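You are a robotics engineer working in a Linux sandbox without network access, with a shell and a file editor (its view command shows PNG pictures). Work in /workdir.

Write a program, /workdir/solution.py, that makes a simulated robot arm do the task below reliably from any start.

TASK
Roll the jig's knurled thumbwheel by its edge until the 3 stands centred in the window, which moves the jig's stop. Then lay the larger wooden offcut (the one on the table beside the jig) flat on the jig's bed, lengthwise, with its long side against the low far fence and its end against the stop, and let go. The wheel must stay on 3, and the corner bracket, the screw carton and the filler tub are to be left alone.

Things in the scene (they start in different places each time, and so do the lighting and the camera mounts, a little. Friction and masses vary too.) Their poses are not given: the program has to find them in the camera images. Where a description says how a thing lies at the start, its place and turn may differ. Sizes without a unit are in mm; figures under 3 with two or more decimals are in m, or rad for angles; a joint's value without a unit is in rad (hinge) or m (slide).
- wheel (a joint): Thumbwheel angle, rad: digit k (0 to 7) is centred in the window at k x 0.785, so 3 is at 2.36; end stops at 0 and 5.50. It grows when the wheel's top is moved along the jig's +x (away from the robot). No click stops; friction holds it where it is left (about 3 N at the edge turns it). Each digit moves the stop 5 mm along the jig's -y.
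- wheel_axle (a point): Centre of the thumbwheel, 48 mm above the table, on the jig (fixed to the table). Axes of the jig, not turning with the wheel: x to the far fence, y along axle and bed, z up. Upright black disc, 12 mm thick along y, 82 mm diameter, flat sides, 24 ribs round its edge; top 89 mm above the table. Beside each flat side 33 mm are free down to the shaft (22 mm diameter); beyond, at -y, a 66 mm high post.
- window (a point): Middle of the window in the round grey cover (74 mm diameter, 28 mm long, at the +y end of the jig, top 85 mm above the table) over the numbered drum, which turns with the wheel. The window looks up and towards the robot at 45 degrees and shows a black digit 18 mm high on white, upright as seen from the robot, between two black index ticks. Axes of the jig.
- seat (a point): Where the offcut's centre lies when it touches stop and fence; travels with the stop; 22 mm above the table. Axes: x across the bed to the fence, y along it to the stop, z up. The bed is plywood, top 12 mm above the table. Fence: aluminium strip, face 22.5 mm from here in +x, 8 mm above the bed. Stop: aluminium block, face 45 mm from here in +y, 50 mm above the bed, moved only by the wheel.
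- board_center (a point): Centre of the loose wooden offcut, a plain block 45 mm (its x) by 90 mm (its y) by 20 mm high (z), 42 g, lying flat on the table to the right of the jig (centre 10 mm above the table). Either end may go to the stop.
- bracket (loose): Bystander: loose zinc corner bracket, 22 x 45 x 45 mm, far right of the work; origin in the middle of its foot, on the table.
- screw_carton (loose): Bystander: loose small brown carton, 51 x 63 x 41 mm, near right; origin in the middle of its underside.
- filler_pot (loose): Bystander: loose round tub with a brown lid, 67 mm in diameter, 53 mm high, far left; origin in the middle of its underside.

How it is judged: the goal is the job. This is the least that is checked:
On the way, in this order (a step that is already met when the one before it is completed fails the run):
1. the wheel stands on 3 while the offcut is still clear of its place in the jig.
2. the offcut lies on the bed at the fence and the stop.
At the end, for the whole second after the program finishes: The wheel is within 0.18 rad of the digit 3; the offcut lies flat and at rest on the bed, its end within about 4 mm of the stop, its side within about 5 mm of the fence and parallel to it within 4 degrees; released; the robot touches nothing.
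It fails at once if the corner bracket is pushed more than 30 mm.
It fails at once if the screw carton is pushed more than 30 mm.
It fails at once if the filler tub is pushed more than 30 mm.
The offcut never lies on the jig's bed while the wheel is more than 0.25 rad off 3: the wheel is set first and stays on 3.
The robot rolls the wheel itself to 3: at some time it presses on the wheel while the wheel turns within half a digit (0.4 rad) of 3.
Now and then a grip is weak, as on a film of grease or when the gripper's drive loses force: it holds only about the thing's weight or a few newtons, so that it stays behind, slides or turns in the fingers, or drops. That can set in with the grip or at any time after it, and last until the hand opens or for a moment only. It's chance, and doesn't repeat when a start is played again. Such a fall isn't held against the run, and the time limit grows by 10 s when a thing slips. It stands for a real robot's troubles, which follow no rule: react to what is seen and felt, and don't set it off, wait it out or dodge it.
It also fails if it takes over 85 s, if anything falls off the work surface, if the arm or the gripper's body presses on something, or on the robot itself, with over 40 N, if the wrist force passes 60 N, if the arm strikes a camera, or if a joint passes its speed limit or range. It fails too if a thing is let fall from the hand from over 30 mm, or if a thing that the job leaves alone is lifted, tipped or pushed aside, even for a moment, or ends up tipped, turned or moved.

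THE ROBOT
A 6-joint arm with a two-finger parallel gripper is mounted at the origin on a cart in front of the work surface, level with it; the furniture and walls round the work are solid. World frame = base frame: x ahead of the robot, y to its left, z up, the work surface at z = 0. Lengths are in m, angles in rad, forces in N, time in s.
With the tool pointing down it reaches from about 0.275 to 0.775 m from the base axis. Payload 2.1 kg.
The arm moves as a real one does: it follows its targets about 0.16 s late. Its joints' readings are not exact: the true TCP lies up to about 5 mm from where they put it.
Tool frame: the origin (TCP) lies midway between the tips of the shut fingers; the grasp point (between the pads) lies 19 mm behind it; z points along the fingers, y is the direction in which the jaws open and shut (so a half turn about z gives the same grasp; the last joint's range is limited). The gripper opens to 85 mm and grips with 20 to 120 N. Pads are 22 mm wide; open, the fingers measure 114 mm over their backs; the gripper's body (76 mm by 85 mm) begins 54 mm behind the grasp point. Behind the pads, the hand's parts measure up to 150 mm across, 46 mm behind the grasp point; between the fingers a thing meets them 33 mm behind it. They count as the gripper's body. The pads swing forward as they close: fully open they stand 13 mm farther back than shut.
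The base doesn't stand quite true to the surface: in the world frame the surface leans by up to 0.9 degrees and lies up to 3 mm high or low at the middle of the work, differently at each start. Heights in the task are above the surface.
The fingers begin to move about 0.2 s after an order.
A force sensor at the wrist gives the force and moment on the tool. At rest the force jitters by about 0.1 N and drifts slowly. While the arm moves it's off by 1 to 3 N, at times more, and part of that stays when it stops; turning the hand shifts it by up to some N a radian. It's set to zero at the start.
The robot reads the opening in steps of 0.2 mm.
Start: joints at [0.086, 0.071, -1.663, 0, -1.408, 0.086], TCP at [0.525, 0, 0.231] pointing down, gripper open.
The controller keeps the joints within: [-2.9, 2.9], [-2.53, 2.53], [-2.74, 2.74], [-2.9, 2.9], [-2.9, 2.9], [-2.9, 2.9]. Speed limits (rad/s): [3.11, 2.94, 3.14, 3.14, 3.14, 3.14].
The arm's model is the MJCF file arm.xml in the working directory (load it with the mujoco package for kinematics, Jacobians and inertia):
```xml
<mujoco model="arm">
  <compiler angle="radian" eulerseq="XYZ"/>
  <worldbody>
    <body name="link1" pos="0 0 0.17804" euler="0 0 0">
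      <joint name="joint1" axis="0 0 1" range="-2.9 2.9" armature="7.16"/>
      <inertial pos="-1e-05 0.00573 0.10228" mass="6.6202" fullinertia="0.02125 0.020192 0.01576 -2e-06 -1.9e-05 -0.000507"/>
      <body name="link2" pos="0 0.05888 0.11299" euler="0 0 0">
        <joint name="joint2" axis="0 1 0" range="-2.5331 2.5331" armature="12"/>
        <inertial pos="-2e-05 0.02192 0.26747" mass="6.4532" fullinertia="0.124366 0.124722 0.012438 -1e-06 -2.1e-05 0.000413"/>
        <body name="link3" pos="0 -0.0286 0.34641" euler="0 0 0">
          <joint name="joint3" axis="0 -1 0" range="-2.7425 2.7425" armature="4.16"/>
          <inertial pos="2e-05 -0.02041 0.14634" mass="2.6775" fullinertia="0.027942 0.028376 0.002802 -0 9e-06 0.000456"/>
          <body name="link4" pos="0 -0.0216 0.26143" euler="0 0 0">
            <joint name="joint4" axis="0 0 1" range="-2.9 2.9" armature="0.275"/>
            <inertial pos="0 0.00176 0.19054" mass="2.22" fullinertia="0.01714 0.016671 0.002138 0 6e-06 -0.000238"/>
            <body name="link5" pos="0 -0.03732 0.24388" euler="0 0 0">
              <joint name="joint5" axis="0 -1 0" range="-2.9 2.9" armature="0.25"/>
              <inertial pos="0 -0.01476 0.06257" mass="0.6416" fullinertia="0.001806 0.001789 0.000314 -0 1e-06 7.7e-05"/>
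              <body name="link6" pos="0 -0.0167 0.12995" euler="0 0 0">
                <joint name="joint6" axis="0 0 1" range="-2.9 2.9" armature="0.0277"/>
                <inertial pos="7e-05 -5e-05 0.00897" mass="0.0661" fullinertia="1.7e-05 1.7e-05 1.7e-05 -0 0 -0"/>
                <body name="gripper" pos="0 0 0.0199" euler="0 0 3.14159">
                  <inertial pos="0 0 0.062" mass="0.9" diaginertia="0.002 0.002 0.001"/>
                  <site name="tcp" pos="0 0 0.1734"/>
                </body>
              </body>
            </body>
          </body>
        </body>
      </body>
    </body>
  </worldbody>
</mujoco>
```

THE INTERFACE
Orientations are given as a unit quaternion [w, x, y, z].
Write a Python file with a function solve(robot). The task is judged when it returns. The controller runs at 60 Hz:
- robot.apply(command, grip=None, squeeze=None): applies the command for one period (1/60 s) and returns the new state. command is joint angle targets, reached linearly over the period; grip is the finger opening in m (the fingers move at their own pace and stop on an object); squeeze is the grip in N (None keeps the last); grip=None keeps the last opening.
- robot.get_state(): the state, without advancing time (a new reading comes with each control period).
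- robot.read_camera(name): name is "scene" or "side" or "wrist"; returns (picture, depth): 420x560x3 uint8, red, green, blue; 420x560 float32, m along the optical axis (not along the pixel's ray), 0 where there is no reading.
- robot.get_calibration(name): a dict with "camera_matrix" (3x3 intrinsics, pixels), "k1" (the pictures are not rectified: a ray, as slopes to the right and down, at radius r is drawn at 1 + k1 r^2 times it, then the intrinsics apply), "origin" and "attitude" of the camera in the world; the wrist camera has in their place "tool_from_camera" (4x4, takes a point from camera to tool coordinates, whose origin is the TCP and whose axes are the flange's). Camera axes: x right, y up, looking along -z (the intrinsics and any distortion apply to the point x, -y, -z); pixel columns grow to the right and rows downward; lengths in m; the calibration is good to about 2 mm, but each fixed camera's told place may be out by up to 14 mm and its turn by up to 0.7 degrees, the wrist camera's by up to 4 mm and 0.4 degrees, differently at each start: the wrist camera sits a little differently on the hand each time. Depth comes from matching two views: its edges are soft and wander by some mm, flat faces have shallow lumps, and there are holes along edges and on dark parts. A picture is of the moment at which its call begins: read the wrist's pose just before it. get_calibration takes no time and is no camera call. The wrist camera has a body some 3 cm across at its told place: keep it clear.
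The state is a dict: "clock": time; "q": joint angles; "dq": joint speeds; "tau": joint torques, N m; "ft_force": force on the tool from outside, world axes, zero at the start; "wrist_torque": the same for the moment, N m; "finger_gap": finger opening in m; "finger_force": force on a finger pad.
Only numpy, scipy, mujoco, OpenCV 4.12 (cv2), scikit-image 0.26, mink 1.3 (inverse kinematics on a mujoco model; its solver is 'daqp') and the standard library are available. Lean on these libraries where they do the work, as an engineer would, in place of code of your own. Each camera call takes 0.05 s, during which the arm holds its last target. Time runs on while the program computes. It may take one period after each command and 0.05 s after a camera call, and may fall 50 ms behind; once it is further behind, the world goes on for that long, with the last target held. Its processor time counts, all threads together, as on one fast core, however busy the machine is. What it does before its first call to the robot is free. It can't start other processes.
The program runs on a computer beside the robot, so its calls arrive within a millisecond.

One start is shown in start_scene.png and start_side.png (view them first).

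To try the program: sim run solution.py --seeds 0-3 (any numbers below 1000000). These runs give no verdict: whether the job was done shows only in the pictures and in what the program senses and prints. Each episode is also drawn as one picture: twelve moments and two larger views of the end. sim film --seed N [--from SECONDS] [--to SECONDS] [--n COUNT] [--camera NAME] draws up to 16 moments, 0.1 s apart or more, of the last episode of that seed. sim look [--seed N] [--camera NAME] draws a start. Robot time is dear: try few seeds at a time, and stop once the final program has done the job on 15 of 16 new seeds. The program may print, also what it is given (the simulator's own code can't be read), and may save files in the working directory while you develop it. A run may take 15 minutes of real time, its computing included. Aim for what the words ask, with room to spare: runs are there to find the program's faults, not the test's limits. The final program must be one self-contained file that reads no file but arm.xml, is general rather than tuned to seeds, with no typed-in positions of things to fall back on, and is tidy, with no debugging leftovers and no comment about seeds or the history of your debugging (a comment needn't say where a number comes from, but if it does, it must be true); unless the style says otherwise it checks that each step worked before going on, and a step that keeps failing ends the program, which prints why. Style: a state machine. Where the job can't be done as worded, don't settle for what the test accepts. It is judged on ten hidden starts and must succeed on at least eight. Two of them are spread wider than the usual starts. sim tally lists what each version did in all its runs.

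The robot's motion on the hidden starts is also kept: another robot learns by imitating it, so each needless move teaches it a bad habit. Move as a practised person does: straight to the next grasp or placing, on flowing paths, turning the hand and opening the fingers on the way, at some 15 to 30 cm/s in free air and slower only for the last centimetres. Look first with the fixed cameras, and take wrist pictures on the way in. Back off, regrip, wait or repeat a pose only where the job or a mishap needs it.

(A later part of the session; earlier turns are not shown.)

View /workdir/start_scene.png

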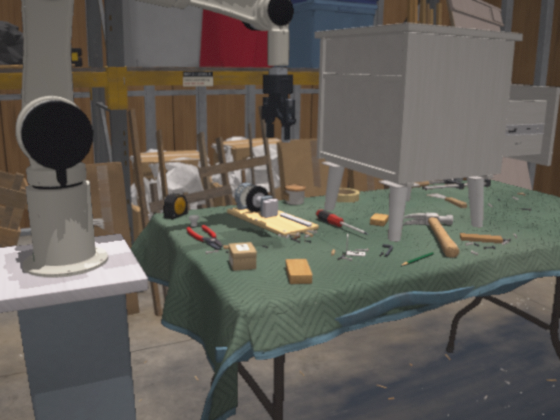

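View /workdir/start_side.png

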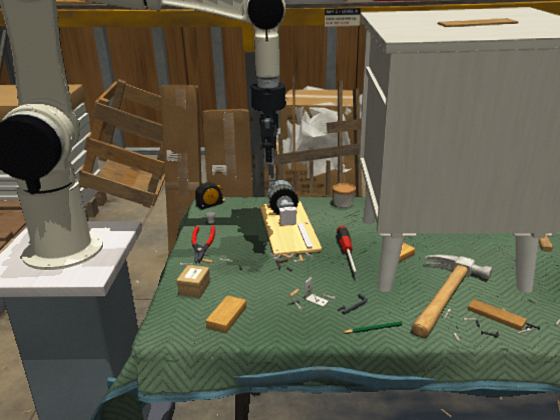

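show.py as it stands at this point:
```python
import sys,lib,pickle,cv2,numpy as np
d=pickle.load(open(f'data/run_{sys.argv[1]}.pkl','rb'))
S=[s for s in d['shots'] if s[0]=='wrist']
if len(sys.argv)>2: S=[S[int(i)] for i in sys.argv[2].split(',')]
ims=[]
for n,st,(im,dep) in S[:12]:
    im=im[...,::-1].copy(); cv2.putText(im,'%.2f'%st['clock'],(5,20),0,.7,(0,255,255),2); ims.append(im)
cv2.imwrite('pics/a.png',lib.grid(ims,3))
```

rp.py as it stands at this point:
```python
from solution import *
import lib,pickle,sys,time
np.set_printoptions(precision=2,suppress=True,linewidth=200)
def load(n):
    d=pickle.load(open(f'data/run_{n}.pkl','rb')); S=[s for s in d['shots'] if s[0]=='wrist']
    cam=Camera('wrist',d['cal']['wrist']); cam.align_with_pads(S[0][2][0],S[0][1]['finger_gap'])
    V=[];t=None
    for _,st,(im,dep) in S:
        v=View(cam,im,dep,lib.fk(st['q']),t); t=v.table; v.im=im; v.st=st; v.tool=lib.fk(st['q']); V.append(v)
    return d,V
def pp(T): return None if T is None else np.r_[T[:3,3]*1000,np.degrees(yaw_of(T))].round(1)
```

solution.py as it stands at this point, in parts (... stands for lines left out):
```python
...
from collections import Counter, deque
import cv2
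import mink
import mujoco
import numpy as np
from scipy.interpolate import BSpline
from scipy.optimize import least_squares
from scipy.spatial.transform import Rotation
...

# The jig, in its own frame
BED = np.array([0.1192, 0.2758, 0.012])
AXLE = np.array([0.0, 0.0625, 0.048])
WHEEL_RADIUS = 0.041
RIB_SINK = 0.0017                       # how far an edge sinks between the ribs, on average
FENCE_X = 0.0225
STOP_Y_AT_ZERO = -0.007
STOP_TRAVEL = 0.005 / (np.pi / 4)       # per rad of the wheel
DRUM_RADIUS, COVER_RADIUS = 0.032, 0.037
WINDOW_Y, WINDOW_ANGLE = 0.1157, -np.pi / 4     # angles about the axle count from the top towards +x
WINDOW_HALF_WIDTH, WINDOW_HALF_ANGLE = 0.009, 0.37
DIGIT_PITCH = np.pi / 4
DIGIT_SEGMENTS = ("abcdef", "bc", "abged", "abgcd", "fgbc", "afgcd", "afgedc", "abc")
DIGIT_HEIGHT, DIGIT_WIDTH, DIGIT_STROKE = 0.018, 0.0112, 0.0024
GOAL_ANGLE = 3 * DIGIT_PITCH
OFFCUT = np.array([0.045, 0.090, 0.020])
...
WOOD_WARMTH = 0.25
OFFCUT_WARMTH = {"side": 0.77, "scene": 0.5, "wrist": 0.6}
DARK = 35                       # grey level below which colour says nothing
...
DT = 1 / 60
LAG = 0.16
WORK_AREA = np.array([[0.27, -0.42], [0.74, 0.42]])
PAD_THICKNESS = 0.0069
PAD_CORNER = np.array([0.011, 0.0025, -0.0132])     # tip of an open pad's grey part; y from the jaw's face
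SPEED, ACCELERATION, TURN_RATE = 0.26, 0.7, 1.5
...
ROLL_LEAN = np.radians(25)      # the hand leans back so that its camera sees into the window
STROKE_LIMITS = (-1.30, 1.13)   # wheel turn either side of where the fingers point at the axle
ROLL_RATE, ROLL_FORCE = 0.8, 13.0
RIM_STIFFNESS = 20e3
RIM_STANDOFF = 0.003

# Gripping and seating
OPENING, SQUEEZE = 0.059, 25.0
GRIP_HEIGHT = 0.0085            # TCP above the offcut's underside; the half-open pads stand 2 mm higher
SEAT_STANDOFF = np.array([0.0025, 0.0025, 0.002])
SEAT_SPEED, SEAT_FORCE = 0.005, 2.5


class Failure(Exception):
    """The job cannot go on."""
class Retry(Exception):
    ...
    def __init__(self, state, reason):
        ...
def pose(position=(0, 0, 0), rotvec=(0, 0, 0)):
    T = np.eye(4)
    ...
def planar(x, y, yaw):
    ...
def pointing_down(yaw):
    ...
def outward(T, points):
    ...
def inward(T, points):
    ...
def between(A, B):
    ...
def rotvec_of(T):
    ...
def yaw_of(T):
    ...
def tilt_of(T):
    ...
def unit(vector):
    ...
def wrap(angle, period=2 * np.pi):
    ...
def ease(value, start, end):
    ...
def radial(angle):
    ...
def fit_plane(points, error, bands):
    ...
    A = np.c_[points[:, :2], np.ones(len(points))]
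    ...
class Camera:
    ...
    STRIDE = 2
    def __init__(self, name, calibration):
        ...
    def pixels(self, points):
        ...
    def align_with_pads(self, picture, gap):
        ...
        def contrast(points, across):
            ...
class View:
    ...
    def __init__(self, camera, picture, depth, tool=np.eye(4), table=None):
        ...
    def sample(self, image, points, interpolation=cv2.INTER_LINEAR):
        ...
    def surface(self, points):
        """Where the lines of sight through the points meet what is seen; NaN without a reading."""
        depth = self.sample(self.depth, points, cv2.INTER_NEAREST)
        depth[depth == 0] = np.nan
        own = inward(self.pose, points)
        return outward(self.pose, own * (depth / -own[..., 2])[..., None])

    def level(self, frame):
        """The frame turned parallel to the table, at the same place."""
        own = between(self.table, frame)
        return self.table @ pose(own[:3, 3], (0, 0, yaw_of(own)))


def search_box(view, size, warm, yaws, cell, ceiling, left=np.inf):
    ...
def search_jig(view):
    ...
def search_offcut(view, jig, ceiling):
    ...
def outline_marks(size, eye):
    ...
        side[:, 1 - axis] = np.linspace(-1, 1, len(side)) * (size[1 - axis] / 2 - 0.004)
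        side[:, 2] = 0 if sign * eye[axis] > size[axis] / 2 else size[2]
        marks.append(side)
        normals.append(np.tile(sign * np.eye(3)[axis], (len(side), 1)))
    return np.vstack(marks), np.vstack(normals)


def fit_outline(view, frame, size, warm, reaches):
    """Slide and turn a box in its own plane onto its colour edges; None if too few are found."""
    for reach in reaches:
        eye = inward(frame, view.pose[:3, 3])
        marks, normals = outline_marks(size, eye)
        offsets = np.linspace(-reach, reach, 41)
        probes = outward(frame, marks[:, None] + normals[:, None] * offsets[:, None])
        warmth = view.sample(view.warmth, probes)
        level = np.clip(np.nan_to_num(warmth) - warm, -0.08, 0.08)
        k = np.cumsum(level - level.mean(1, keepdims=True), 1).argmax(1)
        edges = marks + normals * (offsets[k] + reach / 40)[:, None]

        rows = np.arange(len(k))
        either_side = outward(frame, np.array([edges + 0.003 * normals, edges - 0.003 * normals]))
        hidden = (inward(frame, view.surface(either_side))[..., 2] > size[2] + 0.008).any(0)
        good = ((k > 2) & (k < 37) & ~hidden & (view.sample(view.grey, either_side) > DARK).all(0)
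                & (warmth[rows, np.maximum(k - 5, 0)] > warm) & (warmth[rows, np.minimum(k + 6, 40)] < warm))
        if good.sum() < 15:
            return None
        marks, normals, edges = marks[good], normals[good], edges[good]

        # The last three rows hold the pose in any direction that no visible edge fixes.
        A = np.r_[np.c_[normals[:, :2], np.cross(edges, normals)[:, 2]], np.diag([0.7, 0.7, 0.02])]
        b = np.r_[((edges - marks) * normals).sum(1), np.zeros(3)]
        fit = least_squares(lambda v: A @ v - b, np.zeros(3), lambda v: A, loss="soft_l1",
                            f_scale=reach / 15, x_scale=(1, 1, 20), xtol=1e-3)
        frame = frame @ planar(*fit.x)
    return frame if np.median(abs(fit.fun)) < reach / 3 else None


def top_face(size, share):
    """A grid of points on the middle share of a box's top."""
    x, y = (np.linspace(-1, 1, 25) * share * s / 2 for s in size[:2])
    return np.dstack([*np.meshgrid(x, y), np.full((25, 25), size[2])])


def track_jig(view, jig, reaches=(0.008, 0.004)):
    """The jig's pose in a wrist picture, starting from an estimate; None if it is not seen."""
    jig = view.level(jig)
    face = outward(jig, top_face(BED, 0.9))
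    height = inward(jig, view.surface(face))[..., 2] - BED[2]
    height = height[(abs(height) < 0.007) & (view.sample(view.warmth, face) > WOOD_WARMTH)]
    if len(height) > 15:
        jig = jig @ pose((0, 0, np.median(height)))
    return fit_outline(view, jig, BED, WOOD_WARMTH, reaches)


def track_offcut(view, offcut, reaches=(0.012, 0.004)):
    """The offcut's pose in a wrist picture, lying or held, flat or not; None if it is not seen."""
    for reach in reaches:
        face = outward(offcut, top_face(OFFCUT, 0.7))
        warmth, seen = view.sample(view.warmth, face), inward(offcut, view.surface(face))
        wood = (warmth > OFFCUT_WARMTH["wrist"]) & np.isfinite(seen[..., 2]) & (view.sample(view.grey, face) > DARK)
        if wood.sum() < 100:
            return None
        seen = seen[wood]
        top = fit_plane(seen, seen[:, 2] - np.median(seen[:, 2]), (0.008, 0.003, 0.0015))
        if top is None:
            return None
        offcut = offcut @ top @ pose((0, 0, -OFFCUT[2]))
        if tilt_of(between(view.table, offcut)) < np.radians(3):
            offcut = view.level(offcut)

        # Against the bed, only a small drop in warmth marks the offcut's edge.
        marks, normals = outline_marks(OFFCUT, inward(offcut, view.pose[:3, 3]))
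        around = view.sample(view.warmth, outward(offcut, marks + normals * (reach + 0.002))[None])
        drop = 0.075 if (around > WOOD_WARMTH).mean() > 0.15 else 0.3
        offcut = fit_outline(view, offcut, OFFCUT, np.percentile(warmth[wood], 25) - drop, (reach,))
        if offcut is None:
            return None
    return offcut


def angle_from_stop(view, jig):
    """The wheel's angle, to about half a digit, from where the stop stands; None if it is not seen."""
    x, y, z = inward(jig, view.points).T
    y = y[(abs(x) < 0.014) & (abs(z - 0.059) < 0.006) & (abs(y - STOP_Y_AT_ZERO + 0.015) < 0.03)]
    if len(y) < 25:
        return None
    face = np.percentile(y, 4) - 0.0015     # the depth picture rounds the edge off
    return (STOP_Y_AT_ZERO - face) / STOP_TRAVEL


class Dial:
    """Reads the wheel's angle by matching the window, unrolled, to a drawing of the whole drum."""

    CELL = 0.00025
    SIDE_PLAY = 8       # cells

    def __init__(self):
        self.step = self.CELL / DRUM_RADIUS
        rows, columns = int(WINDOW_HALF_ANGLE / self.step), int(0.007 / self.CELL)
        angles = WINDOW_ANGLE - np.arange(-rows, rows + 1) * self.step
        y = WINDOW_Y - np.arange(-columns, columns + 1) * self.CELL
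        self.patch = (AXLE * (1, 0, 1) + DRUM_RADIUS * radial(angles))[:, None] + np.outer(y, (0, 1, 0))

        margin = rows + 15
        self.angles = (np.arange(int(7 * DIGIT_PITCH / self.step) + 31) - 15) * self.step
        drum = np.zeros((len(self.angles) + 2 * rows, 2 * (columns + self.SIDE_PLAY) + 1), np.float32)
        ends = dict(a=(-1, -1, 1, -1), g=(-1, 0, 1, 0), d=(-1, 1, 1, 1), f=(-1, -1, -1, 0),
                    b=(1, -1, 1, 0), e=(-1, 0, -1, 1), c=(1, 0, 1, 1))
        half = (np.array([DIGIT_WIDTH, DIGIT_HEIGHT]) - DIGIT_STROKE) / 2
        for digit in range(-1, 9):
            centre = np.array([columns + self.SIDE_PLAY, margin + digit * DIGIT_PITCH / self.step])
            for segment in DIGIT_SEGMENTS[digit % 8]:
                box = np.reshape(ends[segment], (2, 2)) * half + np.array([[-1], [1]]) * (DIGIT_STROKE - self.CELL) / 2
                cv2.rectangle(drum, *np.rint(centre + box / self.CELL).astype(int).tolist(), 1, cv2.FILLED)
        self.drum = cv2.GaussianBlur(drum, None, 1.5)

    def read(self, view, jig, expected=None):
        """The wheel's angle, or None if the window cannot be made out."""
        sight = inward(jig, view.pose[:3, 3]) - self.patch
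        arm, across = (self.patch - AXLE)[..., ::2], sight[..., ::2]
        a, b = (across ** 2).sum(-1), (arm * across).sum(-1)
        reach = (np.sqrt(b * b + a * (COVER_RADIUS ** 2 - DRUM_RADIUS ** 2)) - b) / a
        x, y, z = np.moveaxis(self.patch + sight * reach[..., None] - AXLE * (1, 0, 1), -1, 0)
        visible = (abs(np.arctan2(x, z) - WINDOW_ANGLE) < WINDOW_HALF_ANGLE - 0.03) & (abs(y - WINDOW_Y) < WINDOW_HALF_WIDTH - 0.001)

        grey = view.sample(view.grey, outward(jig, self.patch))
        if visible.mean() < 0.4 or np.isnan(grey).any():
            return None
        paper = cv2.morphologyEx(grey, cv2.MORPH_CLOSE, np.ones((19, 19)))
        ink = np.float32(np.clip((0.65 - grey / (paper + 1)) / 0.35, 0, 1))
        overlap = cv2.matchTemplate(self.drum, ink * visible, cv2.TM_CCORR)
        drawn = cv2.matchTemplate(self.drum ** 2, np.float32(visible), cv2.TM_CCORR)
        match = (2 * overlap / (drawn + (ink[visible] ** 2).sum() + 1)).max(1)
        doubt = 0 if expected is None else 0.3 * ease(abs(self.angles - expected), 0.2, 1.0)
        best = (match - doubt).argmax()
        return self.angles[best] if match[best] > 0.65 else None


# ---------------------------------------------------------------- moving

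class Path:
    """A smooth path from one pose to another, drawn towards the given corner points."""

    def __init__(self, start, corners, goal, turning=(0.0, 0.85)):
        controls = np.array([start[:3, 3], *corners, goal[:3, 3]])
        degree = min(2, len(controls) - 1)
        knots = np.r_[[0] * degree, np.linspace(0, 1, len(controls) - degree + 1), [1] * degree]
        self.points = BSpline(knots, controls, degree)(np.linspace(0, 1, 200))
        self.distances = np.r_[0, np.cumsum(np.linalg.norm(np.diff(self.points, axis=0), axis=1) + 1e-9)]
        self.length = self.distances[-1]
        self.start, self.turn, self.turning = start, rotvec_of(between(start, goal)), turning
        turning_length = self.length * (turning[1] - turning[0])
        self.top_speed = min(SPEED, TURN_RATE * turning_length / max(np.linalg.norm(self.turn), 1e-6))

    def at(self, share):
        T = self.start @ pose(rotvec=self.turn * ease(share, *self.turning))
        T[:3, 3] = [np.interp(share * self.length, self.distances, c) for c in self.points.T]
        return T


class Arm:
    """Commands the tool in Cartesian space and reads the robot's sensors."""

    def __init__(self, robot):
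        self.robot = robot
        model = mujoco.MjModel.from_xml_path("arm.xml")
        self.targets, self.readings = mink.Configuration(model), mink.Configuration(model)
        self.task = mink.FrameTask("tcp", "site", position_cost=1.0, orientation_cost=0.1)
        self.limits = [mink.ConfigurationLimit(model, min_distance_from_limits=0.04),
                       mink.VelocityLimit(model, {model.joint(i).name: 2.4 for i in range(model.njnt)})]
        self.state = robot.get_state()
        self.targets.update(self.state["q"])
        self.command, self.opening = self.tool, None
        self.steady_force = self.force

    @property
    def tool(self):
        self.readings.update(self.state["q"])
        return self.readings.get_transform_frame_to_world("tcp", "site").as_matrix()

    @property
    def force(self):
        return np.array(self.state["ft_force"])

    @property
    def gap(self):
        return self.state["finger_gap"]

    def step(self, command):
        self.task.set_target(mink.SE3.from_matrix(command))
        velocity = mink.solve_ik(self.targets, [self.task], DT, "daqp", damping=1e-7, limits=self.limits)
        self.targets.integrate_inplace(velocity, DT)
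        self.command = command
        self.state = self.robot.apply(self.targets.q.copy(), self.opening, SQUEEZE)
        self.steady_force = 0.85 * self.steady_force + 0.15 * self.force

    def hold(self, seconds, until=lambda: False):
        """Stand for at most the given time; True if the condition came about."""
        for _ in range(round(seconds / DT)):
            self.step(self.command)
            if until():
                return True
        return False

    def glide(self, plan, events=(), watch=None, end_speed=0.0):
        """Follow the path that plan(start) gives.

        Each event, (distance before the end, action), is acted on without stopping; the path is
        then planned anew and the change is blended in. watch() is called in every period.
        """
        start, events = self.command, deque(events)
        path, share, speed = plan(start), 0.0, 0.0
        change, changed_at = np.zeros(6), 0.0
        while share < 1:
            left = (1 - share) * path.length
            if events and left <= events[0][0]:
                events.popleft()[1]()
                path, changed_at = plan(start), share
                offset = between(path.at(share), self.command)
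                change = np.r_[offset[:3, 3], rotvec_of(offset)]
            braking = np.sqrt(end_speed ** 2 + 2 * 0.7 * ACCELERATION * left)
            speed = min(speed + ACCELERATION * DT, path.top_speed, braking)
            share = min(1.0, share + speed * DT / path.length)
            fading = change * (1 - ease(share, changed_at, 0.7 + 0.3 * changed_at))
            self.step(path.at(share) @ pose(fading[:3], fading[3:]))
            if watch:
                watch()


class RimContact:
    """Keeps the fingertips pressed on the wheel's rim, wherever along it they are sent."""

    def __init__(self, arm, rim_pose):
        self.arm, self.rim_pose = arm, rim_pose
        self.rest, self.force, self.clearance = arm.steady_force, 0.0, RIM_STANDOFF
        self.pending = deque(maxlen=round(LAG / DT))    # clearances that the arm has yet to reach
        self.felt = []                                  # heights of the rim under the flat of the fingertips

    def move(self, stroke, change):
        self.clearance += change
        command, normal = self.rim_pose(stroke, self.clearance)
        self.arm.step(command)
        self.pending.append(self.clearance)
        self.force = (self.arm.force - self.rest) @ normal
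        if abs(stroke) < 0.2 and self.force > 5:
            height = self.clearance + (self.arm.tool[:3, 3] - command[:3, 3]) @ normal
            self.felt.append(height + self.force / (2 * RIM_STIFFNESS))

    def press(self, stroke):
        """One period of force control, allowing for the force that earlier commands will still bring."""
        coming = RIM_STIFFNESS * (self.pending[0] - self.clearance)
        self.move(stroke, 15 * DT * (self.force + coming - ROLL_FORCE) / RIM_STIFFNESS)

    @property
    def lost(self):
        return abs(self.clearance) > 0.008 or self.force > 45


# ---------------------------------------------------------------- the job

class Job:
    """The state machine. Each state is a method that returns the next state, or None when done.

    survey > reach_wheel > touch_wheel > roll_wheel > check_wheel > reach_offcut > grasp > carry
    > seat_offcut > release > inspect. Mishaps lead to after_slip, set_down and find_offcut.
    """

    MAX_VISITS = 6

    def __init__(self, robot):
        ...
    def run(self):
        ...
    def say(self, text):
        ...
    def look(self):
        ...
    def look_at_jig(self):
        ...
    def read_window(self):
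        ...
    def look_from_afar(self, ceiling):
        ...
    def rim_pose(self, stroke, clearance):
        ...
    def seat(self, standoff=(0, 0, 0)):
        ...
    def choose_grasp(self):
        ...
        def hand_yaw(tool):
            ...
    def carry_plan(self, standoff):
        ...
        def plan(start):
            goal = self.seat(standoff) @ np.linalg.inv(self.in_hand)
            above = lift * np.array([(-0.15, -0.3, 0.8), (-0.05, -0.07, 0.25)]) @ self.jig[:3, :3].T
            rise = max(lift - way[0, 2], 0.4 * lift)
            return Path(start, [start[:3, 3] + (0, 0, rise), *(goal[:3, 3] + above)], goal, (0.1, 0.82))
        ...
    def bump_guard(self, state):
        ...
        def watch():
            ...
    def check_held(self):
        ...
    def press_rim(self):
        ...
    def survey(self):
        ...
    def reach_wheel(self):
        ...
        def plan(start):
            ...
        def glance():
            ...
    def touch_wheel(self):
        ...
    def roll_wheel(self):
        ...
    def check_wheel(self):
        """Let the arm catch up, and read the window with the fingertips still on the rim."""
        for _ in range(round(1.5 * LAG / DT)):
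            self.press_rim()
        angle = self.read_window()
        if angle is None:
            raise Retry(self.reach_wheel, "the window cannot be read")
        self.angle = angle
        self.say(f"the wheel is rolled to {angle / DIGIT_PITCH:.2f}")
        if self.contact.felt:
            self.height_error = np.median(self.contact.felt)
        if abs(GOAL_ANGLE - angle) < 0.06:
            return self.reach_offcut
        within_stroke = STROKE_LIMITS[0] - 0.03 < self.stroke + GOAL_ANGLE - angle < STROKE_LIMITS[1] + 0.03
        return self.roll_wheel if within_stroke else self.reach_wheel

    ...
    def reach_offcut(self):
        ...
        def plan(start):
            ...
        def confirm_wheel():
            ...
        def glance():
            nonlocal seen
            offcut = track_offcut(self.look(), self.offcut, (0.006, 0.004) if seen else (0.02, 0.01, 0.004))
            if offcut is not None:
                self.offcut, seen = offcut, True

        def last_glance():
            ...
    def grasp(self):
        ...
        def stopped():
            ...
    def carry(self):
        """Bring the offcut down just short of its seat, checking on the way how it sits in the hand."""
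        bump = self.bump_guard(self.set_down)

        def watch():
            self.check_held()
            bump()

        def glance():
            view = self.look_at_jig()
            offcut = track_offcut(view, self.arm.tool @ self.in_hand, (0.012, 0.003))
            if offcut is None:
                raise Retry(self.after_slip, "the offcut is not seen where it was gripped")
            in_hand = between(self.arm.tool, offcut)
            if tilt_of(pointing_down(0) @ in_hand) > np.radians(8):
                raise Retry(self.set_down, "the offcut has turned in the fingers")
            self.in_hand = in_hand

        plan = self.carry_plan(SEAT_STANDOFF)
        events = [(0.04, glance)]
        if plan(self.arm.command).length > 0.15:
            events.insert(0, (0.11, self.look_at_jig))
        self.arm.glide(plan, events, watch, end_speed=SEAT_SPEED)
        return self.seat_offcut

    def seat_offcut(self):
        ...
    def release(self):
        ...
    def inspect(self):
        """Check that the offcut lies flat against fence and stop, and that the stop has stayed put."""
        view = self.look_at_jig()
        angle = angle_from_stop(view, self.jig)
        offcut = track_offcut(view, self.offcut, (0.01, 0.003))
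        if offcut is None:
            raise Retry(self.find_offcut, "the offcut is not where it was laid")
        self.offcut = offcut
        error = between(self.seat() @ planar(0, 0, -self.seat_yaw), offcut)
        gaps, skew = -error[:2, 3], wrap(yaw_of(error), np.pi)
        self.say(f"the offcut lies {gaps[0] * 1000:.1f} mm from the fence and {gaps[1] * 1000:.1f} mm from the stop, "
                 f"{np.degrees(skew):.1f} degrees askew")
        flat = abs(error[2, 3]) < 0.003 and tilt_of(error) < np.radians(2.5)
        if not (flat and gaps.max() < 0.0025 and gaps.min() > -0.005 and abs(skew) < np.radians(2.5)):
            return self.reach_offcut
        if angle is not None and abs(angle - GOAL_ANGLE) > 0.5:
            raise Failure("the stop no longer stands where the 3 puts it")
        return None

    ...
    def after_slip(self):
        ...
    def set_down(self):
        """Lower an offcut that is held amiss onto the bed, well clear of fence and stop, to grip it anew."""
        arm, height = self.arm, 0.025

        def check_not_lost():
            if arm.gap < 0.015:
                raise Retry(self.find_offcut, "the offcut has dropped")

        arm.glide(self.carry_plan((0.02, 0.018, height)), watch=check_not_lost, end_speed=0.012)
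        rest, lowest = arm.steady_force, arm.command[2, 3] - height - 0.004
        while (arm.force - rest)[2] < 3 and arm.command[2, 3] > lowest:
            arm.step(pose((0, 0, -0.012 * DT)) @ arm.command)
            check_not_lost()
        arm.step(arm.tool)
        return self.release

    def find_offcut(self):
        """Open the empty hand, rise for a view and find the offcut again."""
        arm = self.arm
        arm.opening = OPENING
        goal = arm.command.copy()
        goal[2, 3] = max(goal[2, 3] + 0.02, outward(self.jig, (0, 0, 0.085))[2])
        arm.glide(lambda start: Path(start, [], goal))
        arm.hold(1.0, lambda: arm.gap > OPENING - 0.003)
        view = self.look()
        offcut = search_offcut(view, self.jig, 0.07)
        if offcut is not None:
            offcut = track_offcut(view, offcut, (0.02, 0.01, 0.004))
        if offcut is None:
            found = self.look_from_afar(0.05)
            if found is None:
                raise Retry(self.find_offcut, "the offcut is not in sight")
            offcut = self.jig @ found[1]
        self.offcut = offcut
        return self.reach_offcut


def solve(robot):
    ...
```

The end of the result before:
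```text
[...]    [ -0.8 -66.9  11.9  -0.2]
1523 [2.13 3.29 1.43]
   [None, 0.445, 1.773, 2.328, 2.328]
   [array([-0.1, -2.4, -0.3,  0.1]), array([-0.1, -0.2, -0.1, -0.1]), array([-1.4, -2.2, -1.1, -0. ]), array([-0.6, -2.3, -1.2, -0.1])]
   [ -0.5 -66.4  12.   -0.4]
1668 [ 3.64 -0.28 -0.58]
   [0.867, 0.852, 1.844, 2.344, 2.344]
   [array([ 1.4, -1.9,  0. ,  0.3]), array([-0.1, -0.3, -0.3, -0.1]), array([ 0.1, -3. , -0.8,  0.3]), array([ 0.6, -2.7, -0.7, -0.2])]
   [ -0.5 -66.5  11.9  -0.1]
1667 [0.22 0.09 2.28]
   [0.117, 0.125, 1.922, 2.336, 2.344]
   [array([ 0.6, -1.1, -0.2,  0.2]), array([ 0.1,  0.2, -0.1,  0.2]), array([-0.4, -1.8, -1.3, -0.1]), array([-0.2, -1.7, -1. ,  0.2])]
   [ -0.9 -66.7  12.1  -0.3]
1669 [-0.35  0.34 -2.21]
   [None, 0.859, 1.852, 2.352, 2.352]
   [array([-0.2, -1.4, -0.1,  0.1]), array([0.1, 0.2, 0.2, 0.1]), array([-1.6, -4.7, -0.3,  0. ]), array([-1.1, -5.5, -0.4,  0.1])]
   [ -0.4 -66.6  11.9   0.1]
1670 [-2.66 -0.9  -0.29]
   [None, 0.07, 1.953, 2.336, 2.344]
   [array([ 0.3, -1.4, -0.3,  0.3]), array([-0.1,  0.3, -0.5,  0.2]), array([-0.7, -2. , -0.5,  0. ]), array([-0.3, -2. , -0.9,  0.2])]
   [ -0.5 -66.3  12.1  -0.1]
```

```bash
cd /workdir; sed -i 's/STOP_Y_AT_ZERO = -0.007/STOP_Y_AT_ZERO = -0.0068/; s/def track_jig(view, jig, reaches=(0.008, 0.004))/def track_jig(view, jig, reaches=(0.012, 0.004))/' solution.py
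cat > inj_tail.py <<'E'

_apply=_Rec.apply
def _inj(s,q,g=None,sq=None):
    st=s.log[-1][2] if s.log else None
    if st and not hasattr(s,'t0') and g==0 and .04<st['finger_gap']<.047 and st['finger_force']>10: s.t0=st['clock']
    if hasattr(s,'t0') and DELAY<=st['clock']-s.t0<DELAY+LEN: g=WIDTH
    return _apply(s,q,g,sq)
_Rec.apply=_inj
E
cat > rev_tail.py <<'E'

_survey=Job.survey
def _first(self):
    global GOAL_ANGLE
    st=_survey(self); GOAL_ANGLE=6.7*DIGIT_PITCH
    for _ in range(20):
        try: st=st()
        except Retry as r: self.say(r); st=r.state
        if st.__name__=='reach_offcut': break
    GOAL_ANGLE=3*DIGIT_PITCH
    return self.reach_wheel
Job.survey=_first
E
mk(){ (cat solution.py rec_tail.py; echo "DELAY,LEN,WIDTH=$1,$2,$3"; cat inj_tail.py) > $4; }
mk 0.0 0.5 0.05 devA.py; mk 0.75 0.25 0.05 devB.py; mk 1.05 0.25 0.05 devC.py; cat solution.py rec_tail.py rev_tail.py > devE.py
sim run devA.py --seeds 6; sim run devB.py --seeds 7; sim run devC.py --seeds 8; sim run devE.py --seeds 9
```

```text
seed 6: ran (40.6 s, 0.3 s of it while the program computed)
  peaks (forces smoothed over 0.04 s; joint_speed as a share of its limit): {'wrist_N': 25.07, 'joint_speed': 0.44}
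  printed:
      1.8 s  the window shows 1.77
      4.5 s  the wheel is rolled to 3.02
      8.5 s  the offcut has slipped
     12.2 s  the offcut is not seen where it was gripped
     16.4 s  the offcut lies 19.7 mm from the fence and 17.7 mm from the stop, -1.0 degrees askew
     17.7 s  the offcut is not seen where it was gripped
     22.1 s  the offcut lies 19.6 mm from the fence and 18.0 mm from the stop, -0.5 degrees askew
     23.4 s  the offcut is not seen where it was gripped
     27.7 s  the offcut lies 19.6 mm from the fence and 18.0 mm from the stop, -0.9 degrees askew
     29.1 s  the offcut is not seen where it was gripped
     33.4 s  the offcut lies 19.5 mm from the fence and 18.0 mm from the stop, -1.0 degrees askew
     34.7 s  the offcut is not seen where it was gripped
     39.1 s  the offcut lies 19.6 mm from the fence and 17.9 mm from the stop, -0.8 degrees askew
     39.1 s  giving up: the step 'reach_offcut' keeps failing
    data/run_1855.pkl
seed 6 drawn, picture: /workdir/pics/film_15_6.png
1 run
seed 7: ran (16.81 s, 0.12 s of it while the program computed)
  peaks (forces smoothed over 0.04 s; joint_speed as a share of its limit): {'wrist_N': 20.94, 'joint_speed': 0.35}
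  printed:
      1.8 s  the window shows 0.53
      5.8 s  the wheel is rolled to 3.01
     10.2 s  the offcut has slipped
     15.4 s  the offcut lies 0.7 mm from the fence and -0.0 mm from the stop, -0.4 degrees askew
     15.4 s  done
    data/run_1874.pkl
seed 7 drawn, picture: /workdir/pics/film_16_7.png
1 run
seed 8: ran (16.05 s, 0.17 s of it while the program computed)
  peaks (forces smoothed over 0.04 s; joint_speed as a share of its limit): {'wrist_N': 15.87, 'joint_speed': 0.57}
  printed:
      1.9 s  the window shows 1.55
      4.5 s  the wheel is rolled to 3.03
      9.4 s  the offcut has slipped
     14.6 s  the offcut lies 0.4 mm from the fence and 0.1 mm from the stop, -0.3 degrees askew
     14.6 s  done
    data/run_1893.pkl
seed 8 drawn, picture: /workdir/pics/film_17_8.png
1 run
seed 9: ran (28.87 s, 0.23 s of it while the program computed)
  peaks (forces smoothed over 0.04 s; joint_speed as a share of its limit): {'wrist_N': 25.35, 'joint_speed': 0.46}
  printed:
      1.9 s  the window shows 1.29
      6.7 s  the wheel is rolled to 4.19
      7.8 s  the window shows 4.21
     12.1 s  the wheel is rolled to 6.71
     12.8 s  the window shows 6.71
     17.8 s  the wheel is rolled to 3.55
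     18.7 s  the window shows 3.54
     20.4 s  the wheel is rolled to 3.12
     21.1 s  the wheel is rolled to 2.98
     27.4 s  the offcut lies 0.3 mm from the fence and -0.4 mm from the stop, -0.0 degrees askew
     27.4 s  done
    data/run_1913.pkl
seed 9 drawn, picture: /workdir/pics/film_18_9.png
1 run
```

```bash
cd /workdir; python show.py 1855 6,7,8,9,10,11,12,13,14; cat > v17.py <<'E'
from rp import *
d,V=load(1855)
for i,v in enumerate(V[6:16],6):
    if .04<v.st['finger_gap']<.046:
        o=v.tool@np.linalg.inv(pose((0,0,.0085))@pointing_down(np.pi/2)); f=outward(o,top_face(OFFCUT,.7)); w=v.sample(v.warmth,f)
        print(i,np.nanpercentile(w,[5,25,50,75,95]),np.nanpercentile(v.sample(v.grey,f),[5,50,95]),np.nanpercentile(inward(o,v.surface(f))[...,2]*1000,[5,50,95]), v.im[100:130,20:80].mean((0,1)),v.im[220:260,215:255].mean((0,1)))
E
python v17.py
```

View /workdir/pics/a.png

```text
10 [-0.01  0.01  0.72  0.75  0.79] [ 66.3  105.44 176.06] [-51.47  17.4   18.93] [76.41 89.24 74.64] [67.99 79.89 66.98]
11 [0.51 0.53 0.72 0.76 0.8 ] [ 60.37 103.84 152.49] [-37.38  17.35  18.87] [66.11 77.48 64.59] [145.1  119.7   84.17]
14 [0.52 0.54 0.72 0.76 0.8 ] [ 54.64  95.31 145.57] [-2.31 17.74 19.39] [58.93 68.88 57.5 ] [133.4  109.99  77.19]
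```

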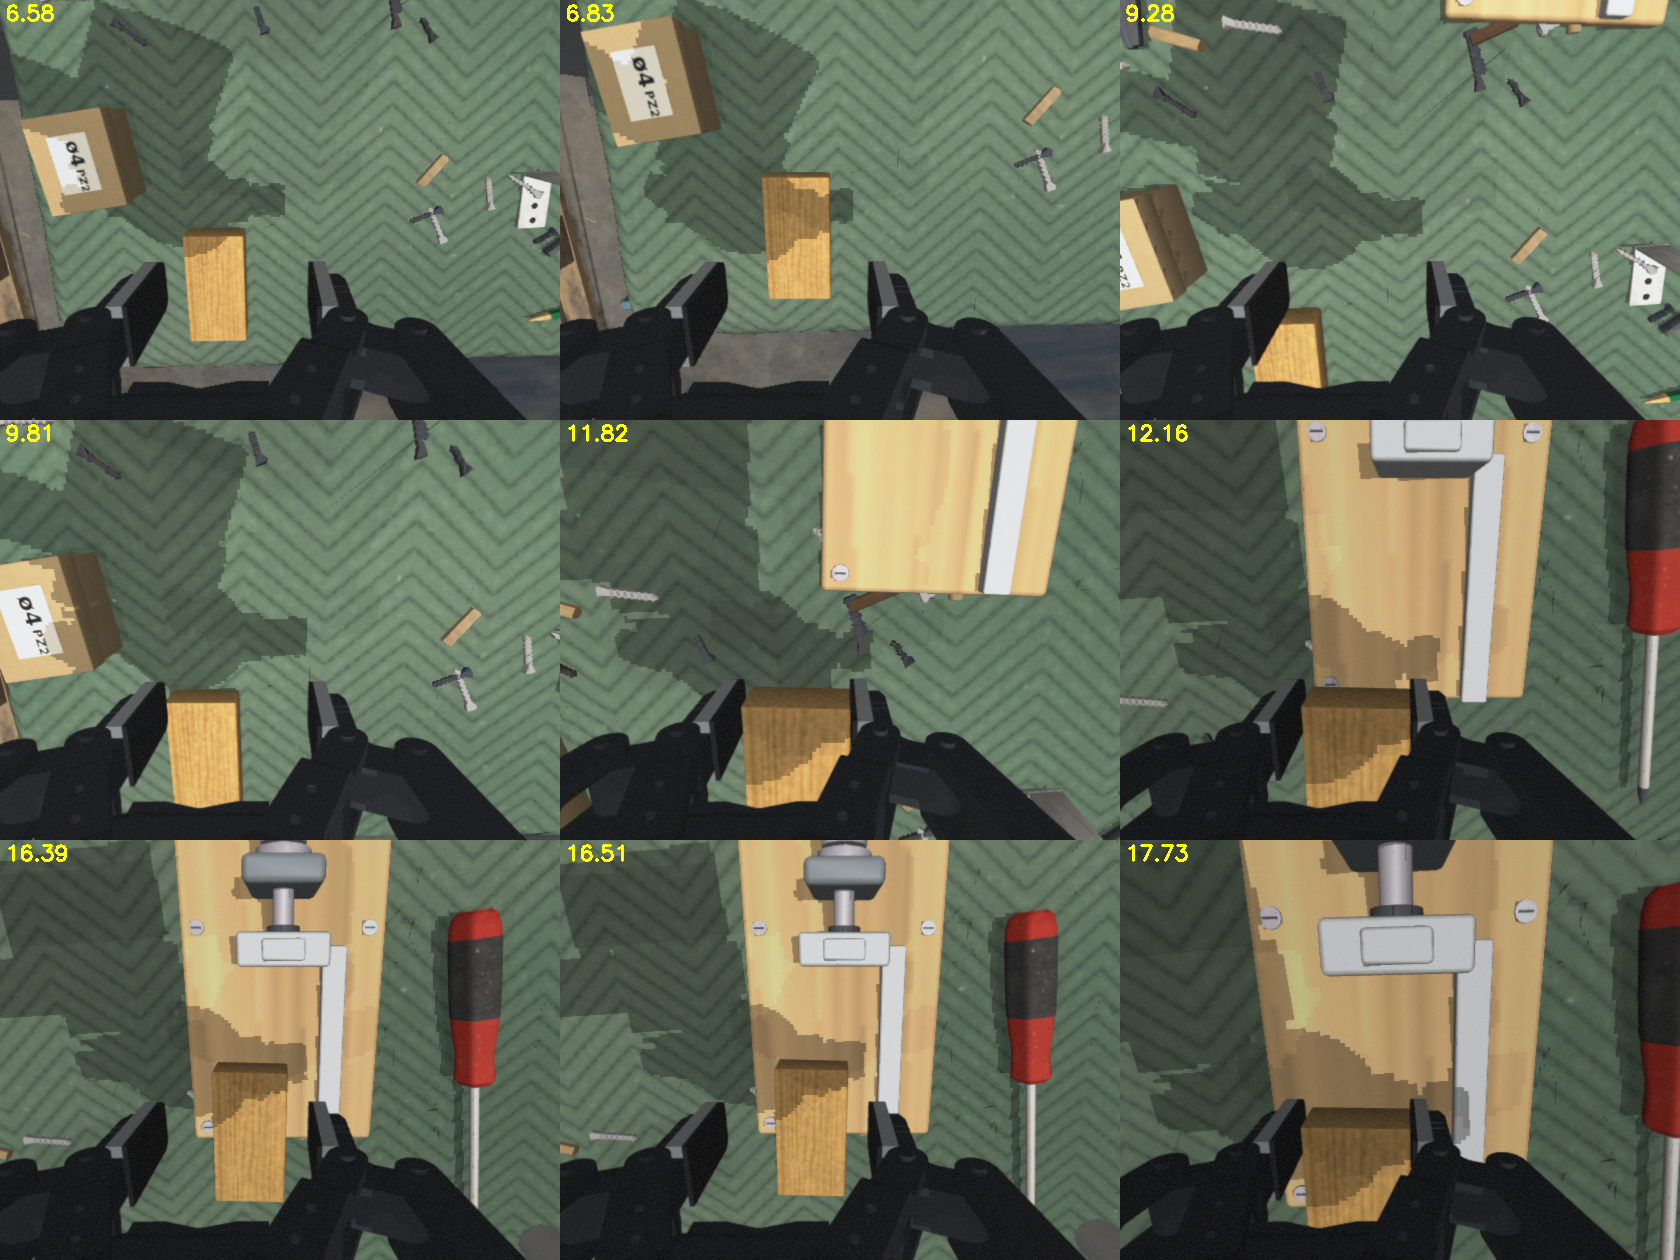

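```bash
cd /workdir; python - <<'E'
s=open('solution.py').read()
def rep(a,b,n=1):
    global s
    assert s.count(a)>=1,a
    s=s.replace(a,b)
def cut(a,b,new):
    global s
    i=s.index(a); j=s.index(b,i); s=s[:i]+new+s[j:]
rep('''def fit_outline(view, frame, size, warm, reaches):
    """Slide and turn a box in its own plane onto its colour edges; None if too few are found."""''','''def fit_outline(view, frame, size, warm, reaches, need_end=False):
    """Slide and turn a box in its own plane onto its colour edges; None if too few are found."""''')
rep("        if good.sum() < 15:\n","        if good.sum() < 15 or need_end and abs(normals[good, 1]).sum() < 5:\n")
cut("def track_offcut","def angle_from_stop",'''def level_with_top(view, offcut):
    """The offcut's pose, raised and tilted to lie in the top face that is seen there; None if there is none."""
    face = outward(offcut, top_face(OFFCUT, 0.7))
    seen = inward(offcut, view.surface(face))
    seen = seen[view.on_offcut(face) & np.isfinite(seen[..., 2])]
    top = fit_plane(seen, seen[:, 2] - np.median(seen[:, 2]), (0.008, 0.003, 0.0015)) if len(seen) > 80 else None
    if top is None:
        return None
    offcut = offcut @ top @ pose((0, 0, -OFFCUT[2]))
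    return view.level(offcut) if tilt_of(between(view.table, offcut)) < np.radians(3) else offcut


def centre_on_top(view, offcut, cell=0.002):
    """The offcut's pose, slid to where it covers most of its top face and least of what lies lower."""
    x, y = np.meshgrid(np.arange(-25, 26) * cell, np.arange(-50, 51) * cell, indexing="ij")
    grid = outward(offcut, np.dstack([x, y, np.full_like(x, OFFCUT[2])]))
    height = inward(offcut, view.surface(grid))[..., 2] - OFFCUT[2]
    evidence = np.float32((abs(height) < 0.005) & view.on_offcut(grid)) - (height < -0.005)
    window = np.int32(OFFCUT[1::-1] / cell) | 1
    score = cv2.blur(evidence, window, borderType=cv2.BORDER_CONSTANT) - 0.5 * np.hypot(x, y)
    return offcut @ planar(x.flat[score.argmax()], y.flat[score.argmax()], 0)


def track_offcut(view, offcut):
    """The offcut's pose in a wrist picture, lying or held, flat or not; None if it is not seen."""
    offcut = level_with_top(view, offcut)
    if offcut is not None:
        offcut = level_with_top(view, centre_on_top(view, offcut))
    for reach in (0.01, 0.004):
        if offcut is None:
            break
        face = outward(offcut, top_face(OFFCUT, 0.7))
        warmth = view.sample(view.warmth, face)[view.on_offcut(face)]
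        if len(warmth) < 80:
            return None
        # Against the bed, only a small drop in warmth marks the offcut's edge.
        marks, normals = outline_marks(OFFCUT, inward(offcut, view.pose[:3, 3]))
        around = view.sample(view.warmth, outward(offcut, marks + normals * (reach + 0.002))[None])
        drop = 0.075 if (around > WOOD_WARMTH).mean() > 0.15 else 0.3
        offcut = fit_outline(view, offcut, OFFCUT, np.percentile(warmth, 25) - drop, (reach,), need_end=True)
    return offcut


''')
rep('''    def level(self, frame):''','''    def on_offcut(self, points):
        """Which of the points appear in the offcut's colour."""
        warm = self.sample(self.warmth, points) > OFFCUT_WARMTH[self.camera.name]
        return warm & (self.sample(self.grey, points) > DARK)

    def level(self, frame):''')
rep(", self.offcut, (0.006, 0.004) if seen else (0.02, 0.01, 0.004))",", self.offcut)")
rep("self.in_hand, (0.012, 0.003))","self.in_hand)")
rep("self.offcut, (0.01, 0.003))","self.offcut)")
rep("offcut, (0.02, 0.01, 0.004))","offcut)")
rep("(0.11, self.look_at_jig)","(0.11, glance)")
rep("self.arm, 0.025","self.arm, 0.018")
open('solution.py','w').write(s)
E
cat > v18.py <<'E'
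from rp import *
rng=np.random.default_rng(0)
for n in sys.argv[1:]:
    d,V=load(n); J=track_jig(V[2],track_jig(V[0],search_jig(V[0])))
    for i,v in enumerate(V):
        g=v.st['finger_gap']
        if i==0 or g<.035 or i>16: continue
        o=v.tool@np.linalg.inv(pose((0,0,.0085))@pointing_down(np.pi/2)) if g<.046 else search_offcut(v,J,.07)
        if o is None: print(n,i,'no search'); continue
        t=time.process_time(); r=track_offcut(v,o); t=time.process_time()-t
        if r is None: print(n,i,'NONE'); continue
        E=[]
        for k in range(20):
            e=track_offcut(v,r@pose(rng.uniform(-1,1,3)*(.012,.022,.008),rng.uniform(-1,1,3)*(.08,.08,.14)))
            E.append([np.nan]*4 if e is None else pp(between(r,e)))
        E=np.array(E); print(n,i,'%.3f'%g,pp(between(o,r)),'ms %d'%(t*1000),'fail',np.isnan(E[:,0]).sum(),np.nanmax(abs(E),0))
E
python v18.py 1855 1874 1893 1669 1522 1523 1670
```

```text
1855 6 0.059 [-2.4  5.3  0.6 -0.1] ms 12 fail 0 [0.1 0.1 0.1 0. ]
1855 7 0.059 [ 7.5  0.4  0.7 -0.1] ms 8 fail 0 [0.  0.  0.1 0.1]
1855 8 NONE
1855 9 0.059 [ 3.5 -0.2  0.5  0.2] ms 11 fail 0 [0.1 0.  0.1 0.1]
1855 10 0.044 [ -0.2 -43.9  -2.   -1.5] ms 8 fail 0 [0.2 0.1 0.2 0.4]
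1855 11 0.044 [  0.3 -44.4  -2.1  -1. ] ms 8 fail 0 [0.2 0.1 0.1 0.6]
1855 12 0.059 [ 1.7  6.9 12.6 -4.4] ms 9 fail 0 [0.1 0.1 0.1 0.2]
1855 13 0.059 [ 1.7  7.  12.7 -4.5] ms 10 fail 0 [0.1 0.1 0.1 0.2]
1855 14 0.044 [  0.6 -44.2  -1.4  -1.1] ms 8 fail 1 [0.2 0.2 0.1 0.8]
1855 15 0.059 [ 2.2  7.6 12.8 -3.8] ms 8 fail 0 [0.1 0.1 0.1 0.2]
1855 16 0.059 [ 2.2  7.6 12.7 -4.2] ms 7 fail 0 [0.1 0.1 0.1 0.1]
1874 6 0.059 [-4.7 -0.8  0.3  2.8] ms 8 fail 0 [0.  0.  0.1 0.2]
1874 7 0.059 [-4.1 -0.7  0.4  2.8] ms 8 fail 0 [0.  0.  0.  0.1]
1874 8 0.050 [ 0.3 -2.5  0.5 -6.3] ms 7 fail 0 [0.1 0.1 0.1 0.1]
1874 9 0.058 [-4.1 -7.9  0.4  5.7] ms 8 fail 0 [0.1 0.  0.1 0.1]
1874 10 0.059 [-0.9  2.1  0.5  5.7] ms 9 fail 0 [0.  0.1 0.1 0.1]
1874 11 0.044 [ 0.9 -0.4 -1.9  0.6] ms 7 fail 0 [0.  0.1 0.  0.1]
1874 12 0.044 [ 1.  -0.6 -1.9  0.8] ms 8 fail 0 [0.  0.  0.1 0.1]
1874 13 0.059 [-1.6 -5.4 12.6  4.5] ms 7 fail 0 [0.  0.1 0.1 0.1]
1893 6 0.059 [ 2.  -3.   0.7 -4.1] ms 8 fail 0 [0.  0.1 0.  0. ]
1893 7 0.059 [ 2.1 -2.8  0.7 -4.1] ms 8 fail 0 [0.  0.1 0.1 0. ]
1893 8 0.050 [-1.3 -6.2  9.1  6. ] ms 7 fail 0 [0.2 0.1 0.1 0.1]
1893 9 0.058 [-2.6 -0.9  7.  -4. ] ms 8 fail 0 [0.2 0.1 0.1 0.1]
1893 10 0.059 [-2.9 -2.4  6.8 -4. ] ms 8 fail 0 [0.1 0.  0.1 0.1]
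1893 11 0.044 [ 0.9 -1.5 -2.1 -0.4] ms 8 fail 0 [0.1 0.1 0.  0.1]
1893 12 0.044 [ 0.3 -1.1 -2.2 -0.7] ms 8 fail 0 [1.1 0.1 0.1 1.2]
1893 13 0.059 [-3.2 -6.7 12.8 -3.3] ms 7 fail 0 [0.  0.1 0.1 0.1]
1669 6 0.062 [ 2.7  0.2  0.6 -4.6] ms 9 fail 0 [0.  0.  0.1 0.1]
1669 7 0.062 [-3.8 -3.1  0.6  7.4] ms 12 fail 0 [0.  0.  0.1 0.1]
1669 8 0.043 [ 1.1 -1.1 -2.3  0.4] ms 9 fail 0 [0.  0.1 0.1 0.1]
1669 9 0.062 [ 2.7  1.8 12.8  0.7] ms 8 fail 0 [0.  0.3 0.1 0.1]
1522 6 0.062 [ 2.   0.4  0.6 -2.6] ms 14 fail 0 [0.  0.  0.1 0.1]
1522 7 0.062 [ 1.1  0.3  0.6 -2.7] ms 8 fail 0 [0.  0.  0.1 0. ]
1522 8 0.043 [ 0.8 -1.4 -1.6  0.9] ms 7 fail 0 [0.  0.1 0.1 0.1]
1522 9 0.062 [ -4.  -15.4  12.5  -1.4] ms 8 fail 0 [0.1 0.1 0.  0.2]
1523 6 0.062 [-3.8  2.2  0.6  3. ] ms 8 fail 0 [0.  0.1 0.1 0. ]
1523 7 0.062 [1.1 7.4 0.6 2.9] ms 10 fail 0 [0.  0.  0.1 0.1]
1523 8 0.043 [ 0.9 -0.3 -2.4  0.5] ms 12 fail 0 [0.  0.1 0.  0.1]
1523 9 0.062 [ 6.5 20.5 12.7  1. ] ms 13 fail 0 [0.  0.  0.1 0.1]
1670 6 0.062 [-4.9  5.2  0.6  0.1] ms 8 fail 0 [0.  0.1 0.1 0.1]
1670 7 0.062 [-0.3 -0.4  0.7 12.2] ms 10 fail 0 [0.  0.  0.1 0.1]
1670 8 0.043 [ 0.5 -1.  -2.8  0.1] ms 8 fail 0 [0.1 0.3 0.  0.1]
1670 9 0.062 [ 5.4  7.1 12.6 -5.9] ms 10 fail 0 [0.  0.1 0.1 0.1]
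```

```bash
cd /workdir; sed -i 's/GRIP_HEIGHT = 0.0085/GRIP_HEIGHT = 0.0073/' solution.py
mk(){ (cat solution.py rec_tail.py; echo "DELAY,LEN,WIDTH=$1,$2,$3"; cat inj_tail.py) > $4; }
mk 0.0 0.5 0.05 devA.py; mk 1.2 0.2 0.05 devC.py; mk 0.6 0.035 0.05 devD.py
sim run devA.py --seeds 6; sim run devC.py --seeds 8; sim run devD.py --seeds 10
```

```text
seed 6: ran (15.94 s, 0.16 s of it while the program computed)
  peaks (forces smoothed over 0.04 s; joint_speed as a share of its limit): {'wrist_N': 25.12, 'joint_speed': 0.44}
  printed:
      1.7 s  the window shows 1.77
      4.4 s  the wheel is rolled to 3.01
      8.4 s  the offcut has slipped
     14.5 s  the offcut lies 0.5 mm from the fence and -0.4 mm from the stop, -0.3 degrees askew
     14.5 s  done
    data/run_2009.pkl
seed 6 drawn, picture: /workdir/pics/film_19_6.png
1 run
seed 8: ran (15.92 s, 0.1 s of it while the program computed)
  peaks (forces smoothed over 0.04 s; joint_speed as a share of its limit): {'wrist_N': 16.99, 'joint_speed': 0.58}
  printed:
      1.9 s  the window shows 1.55
      4.5 s  the wheel is rolled to 3.02
      9.5 s  the offcut has slipped
     14.5 s  the offcut lies 0.3 mm from the fence and -0.5 mm from the stop, -0.0 degrees askew
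     14.5 s  done
    data/run_2028.pkl
seed 8 drawn, picture: /workdir/pics/film_20_8.png
1 run
seed 10: ran (16.24 s, 0.14 s of it while the program computed)
  peaks (forces smoothed over 0.04 s; joint_speed as a share of its limit): {'wrist_N': 17.67, 'joint_speed': 0.46}
  printed:
      1.7 s  the window shows 0.92
      5.5 s  the wheel is rolled to 2.99
      9.7 s  the offcut has slipped
     14.8 s  the offcut lies 0.4 mm from the fence and 0.0 mm from the stop, -0.1 degrees askew
     14.8 s  done
    data/run_2047.pkl
seed 10 drawn, picture: /workdir/pics/film_21_10.png
1 run
```

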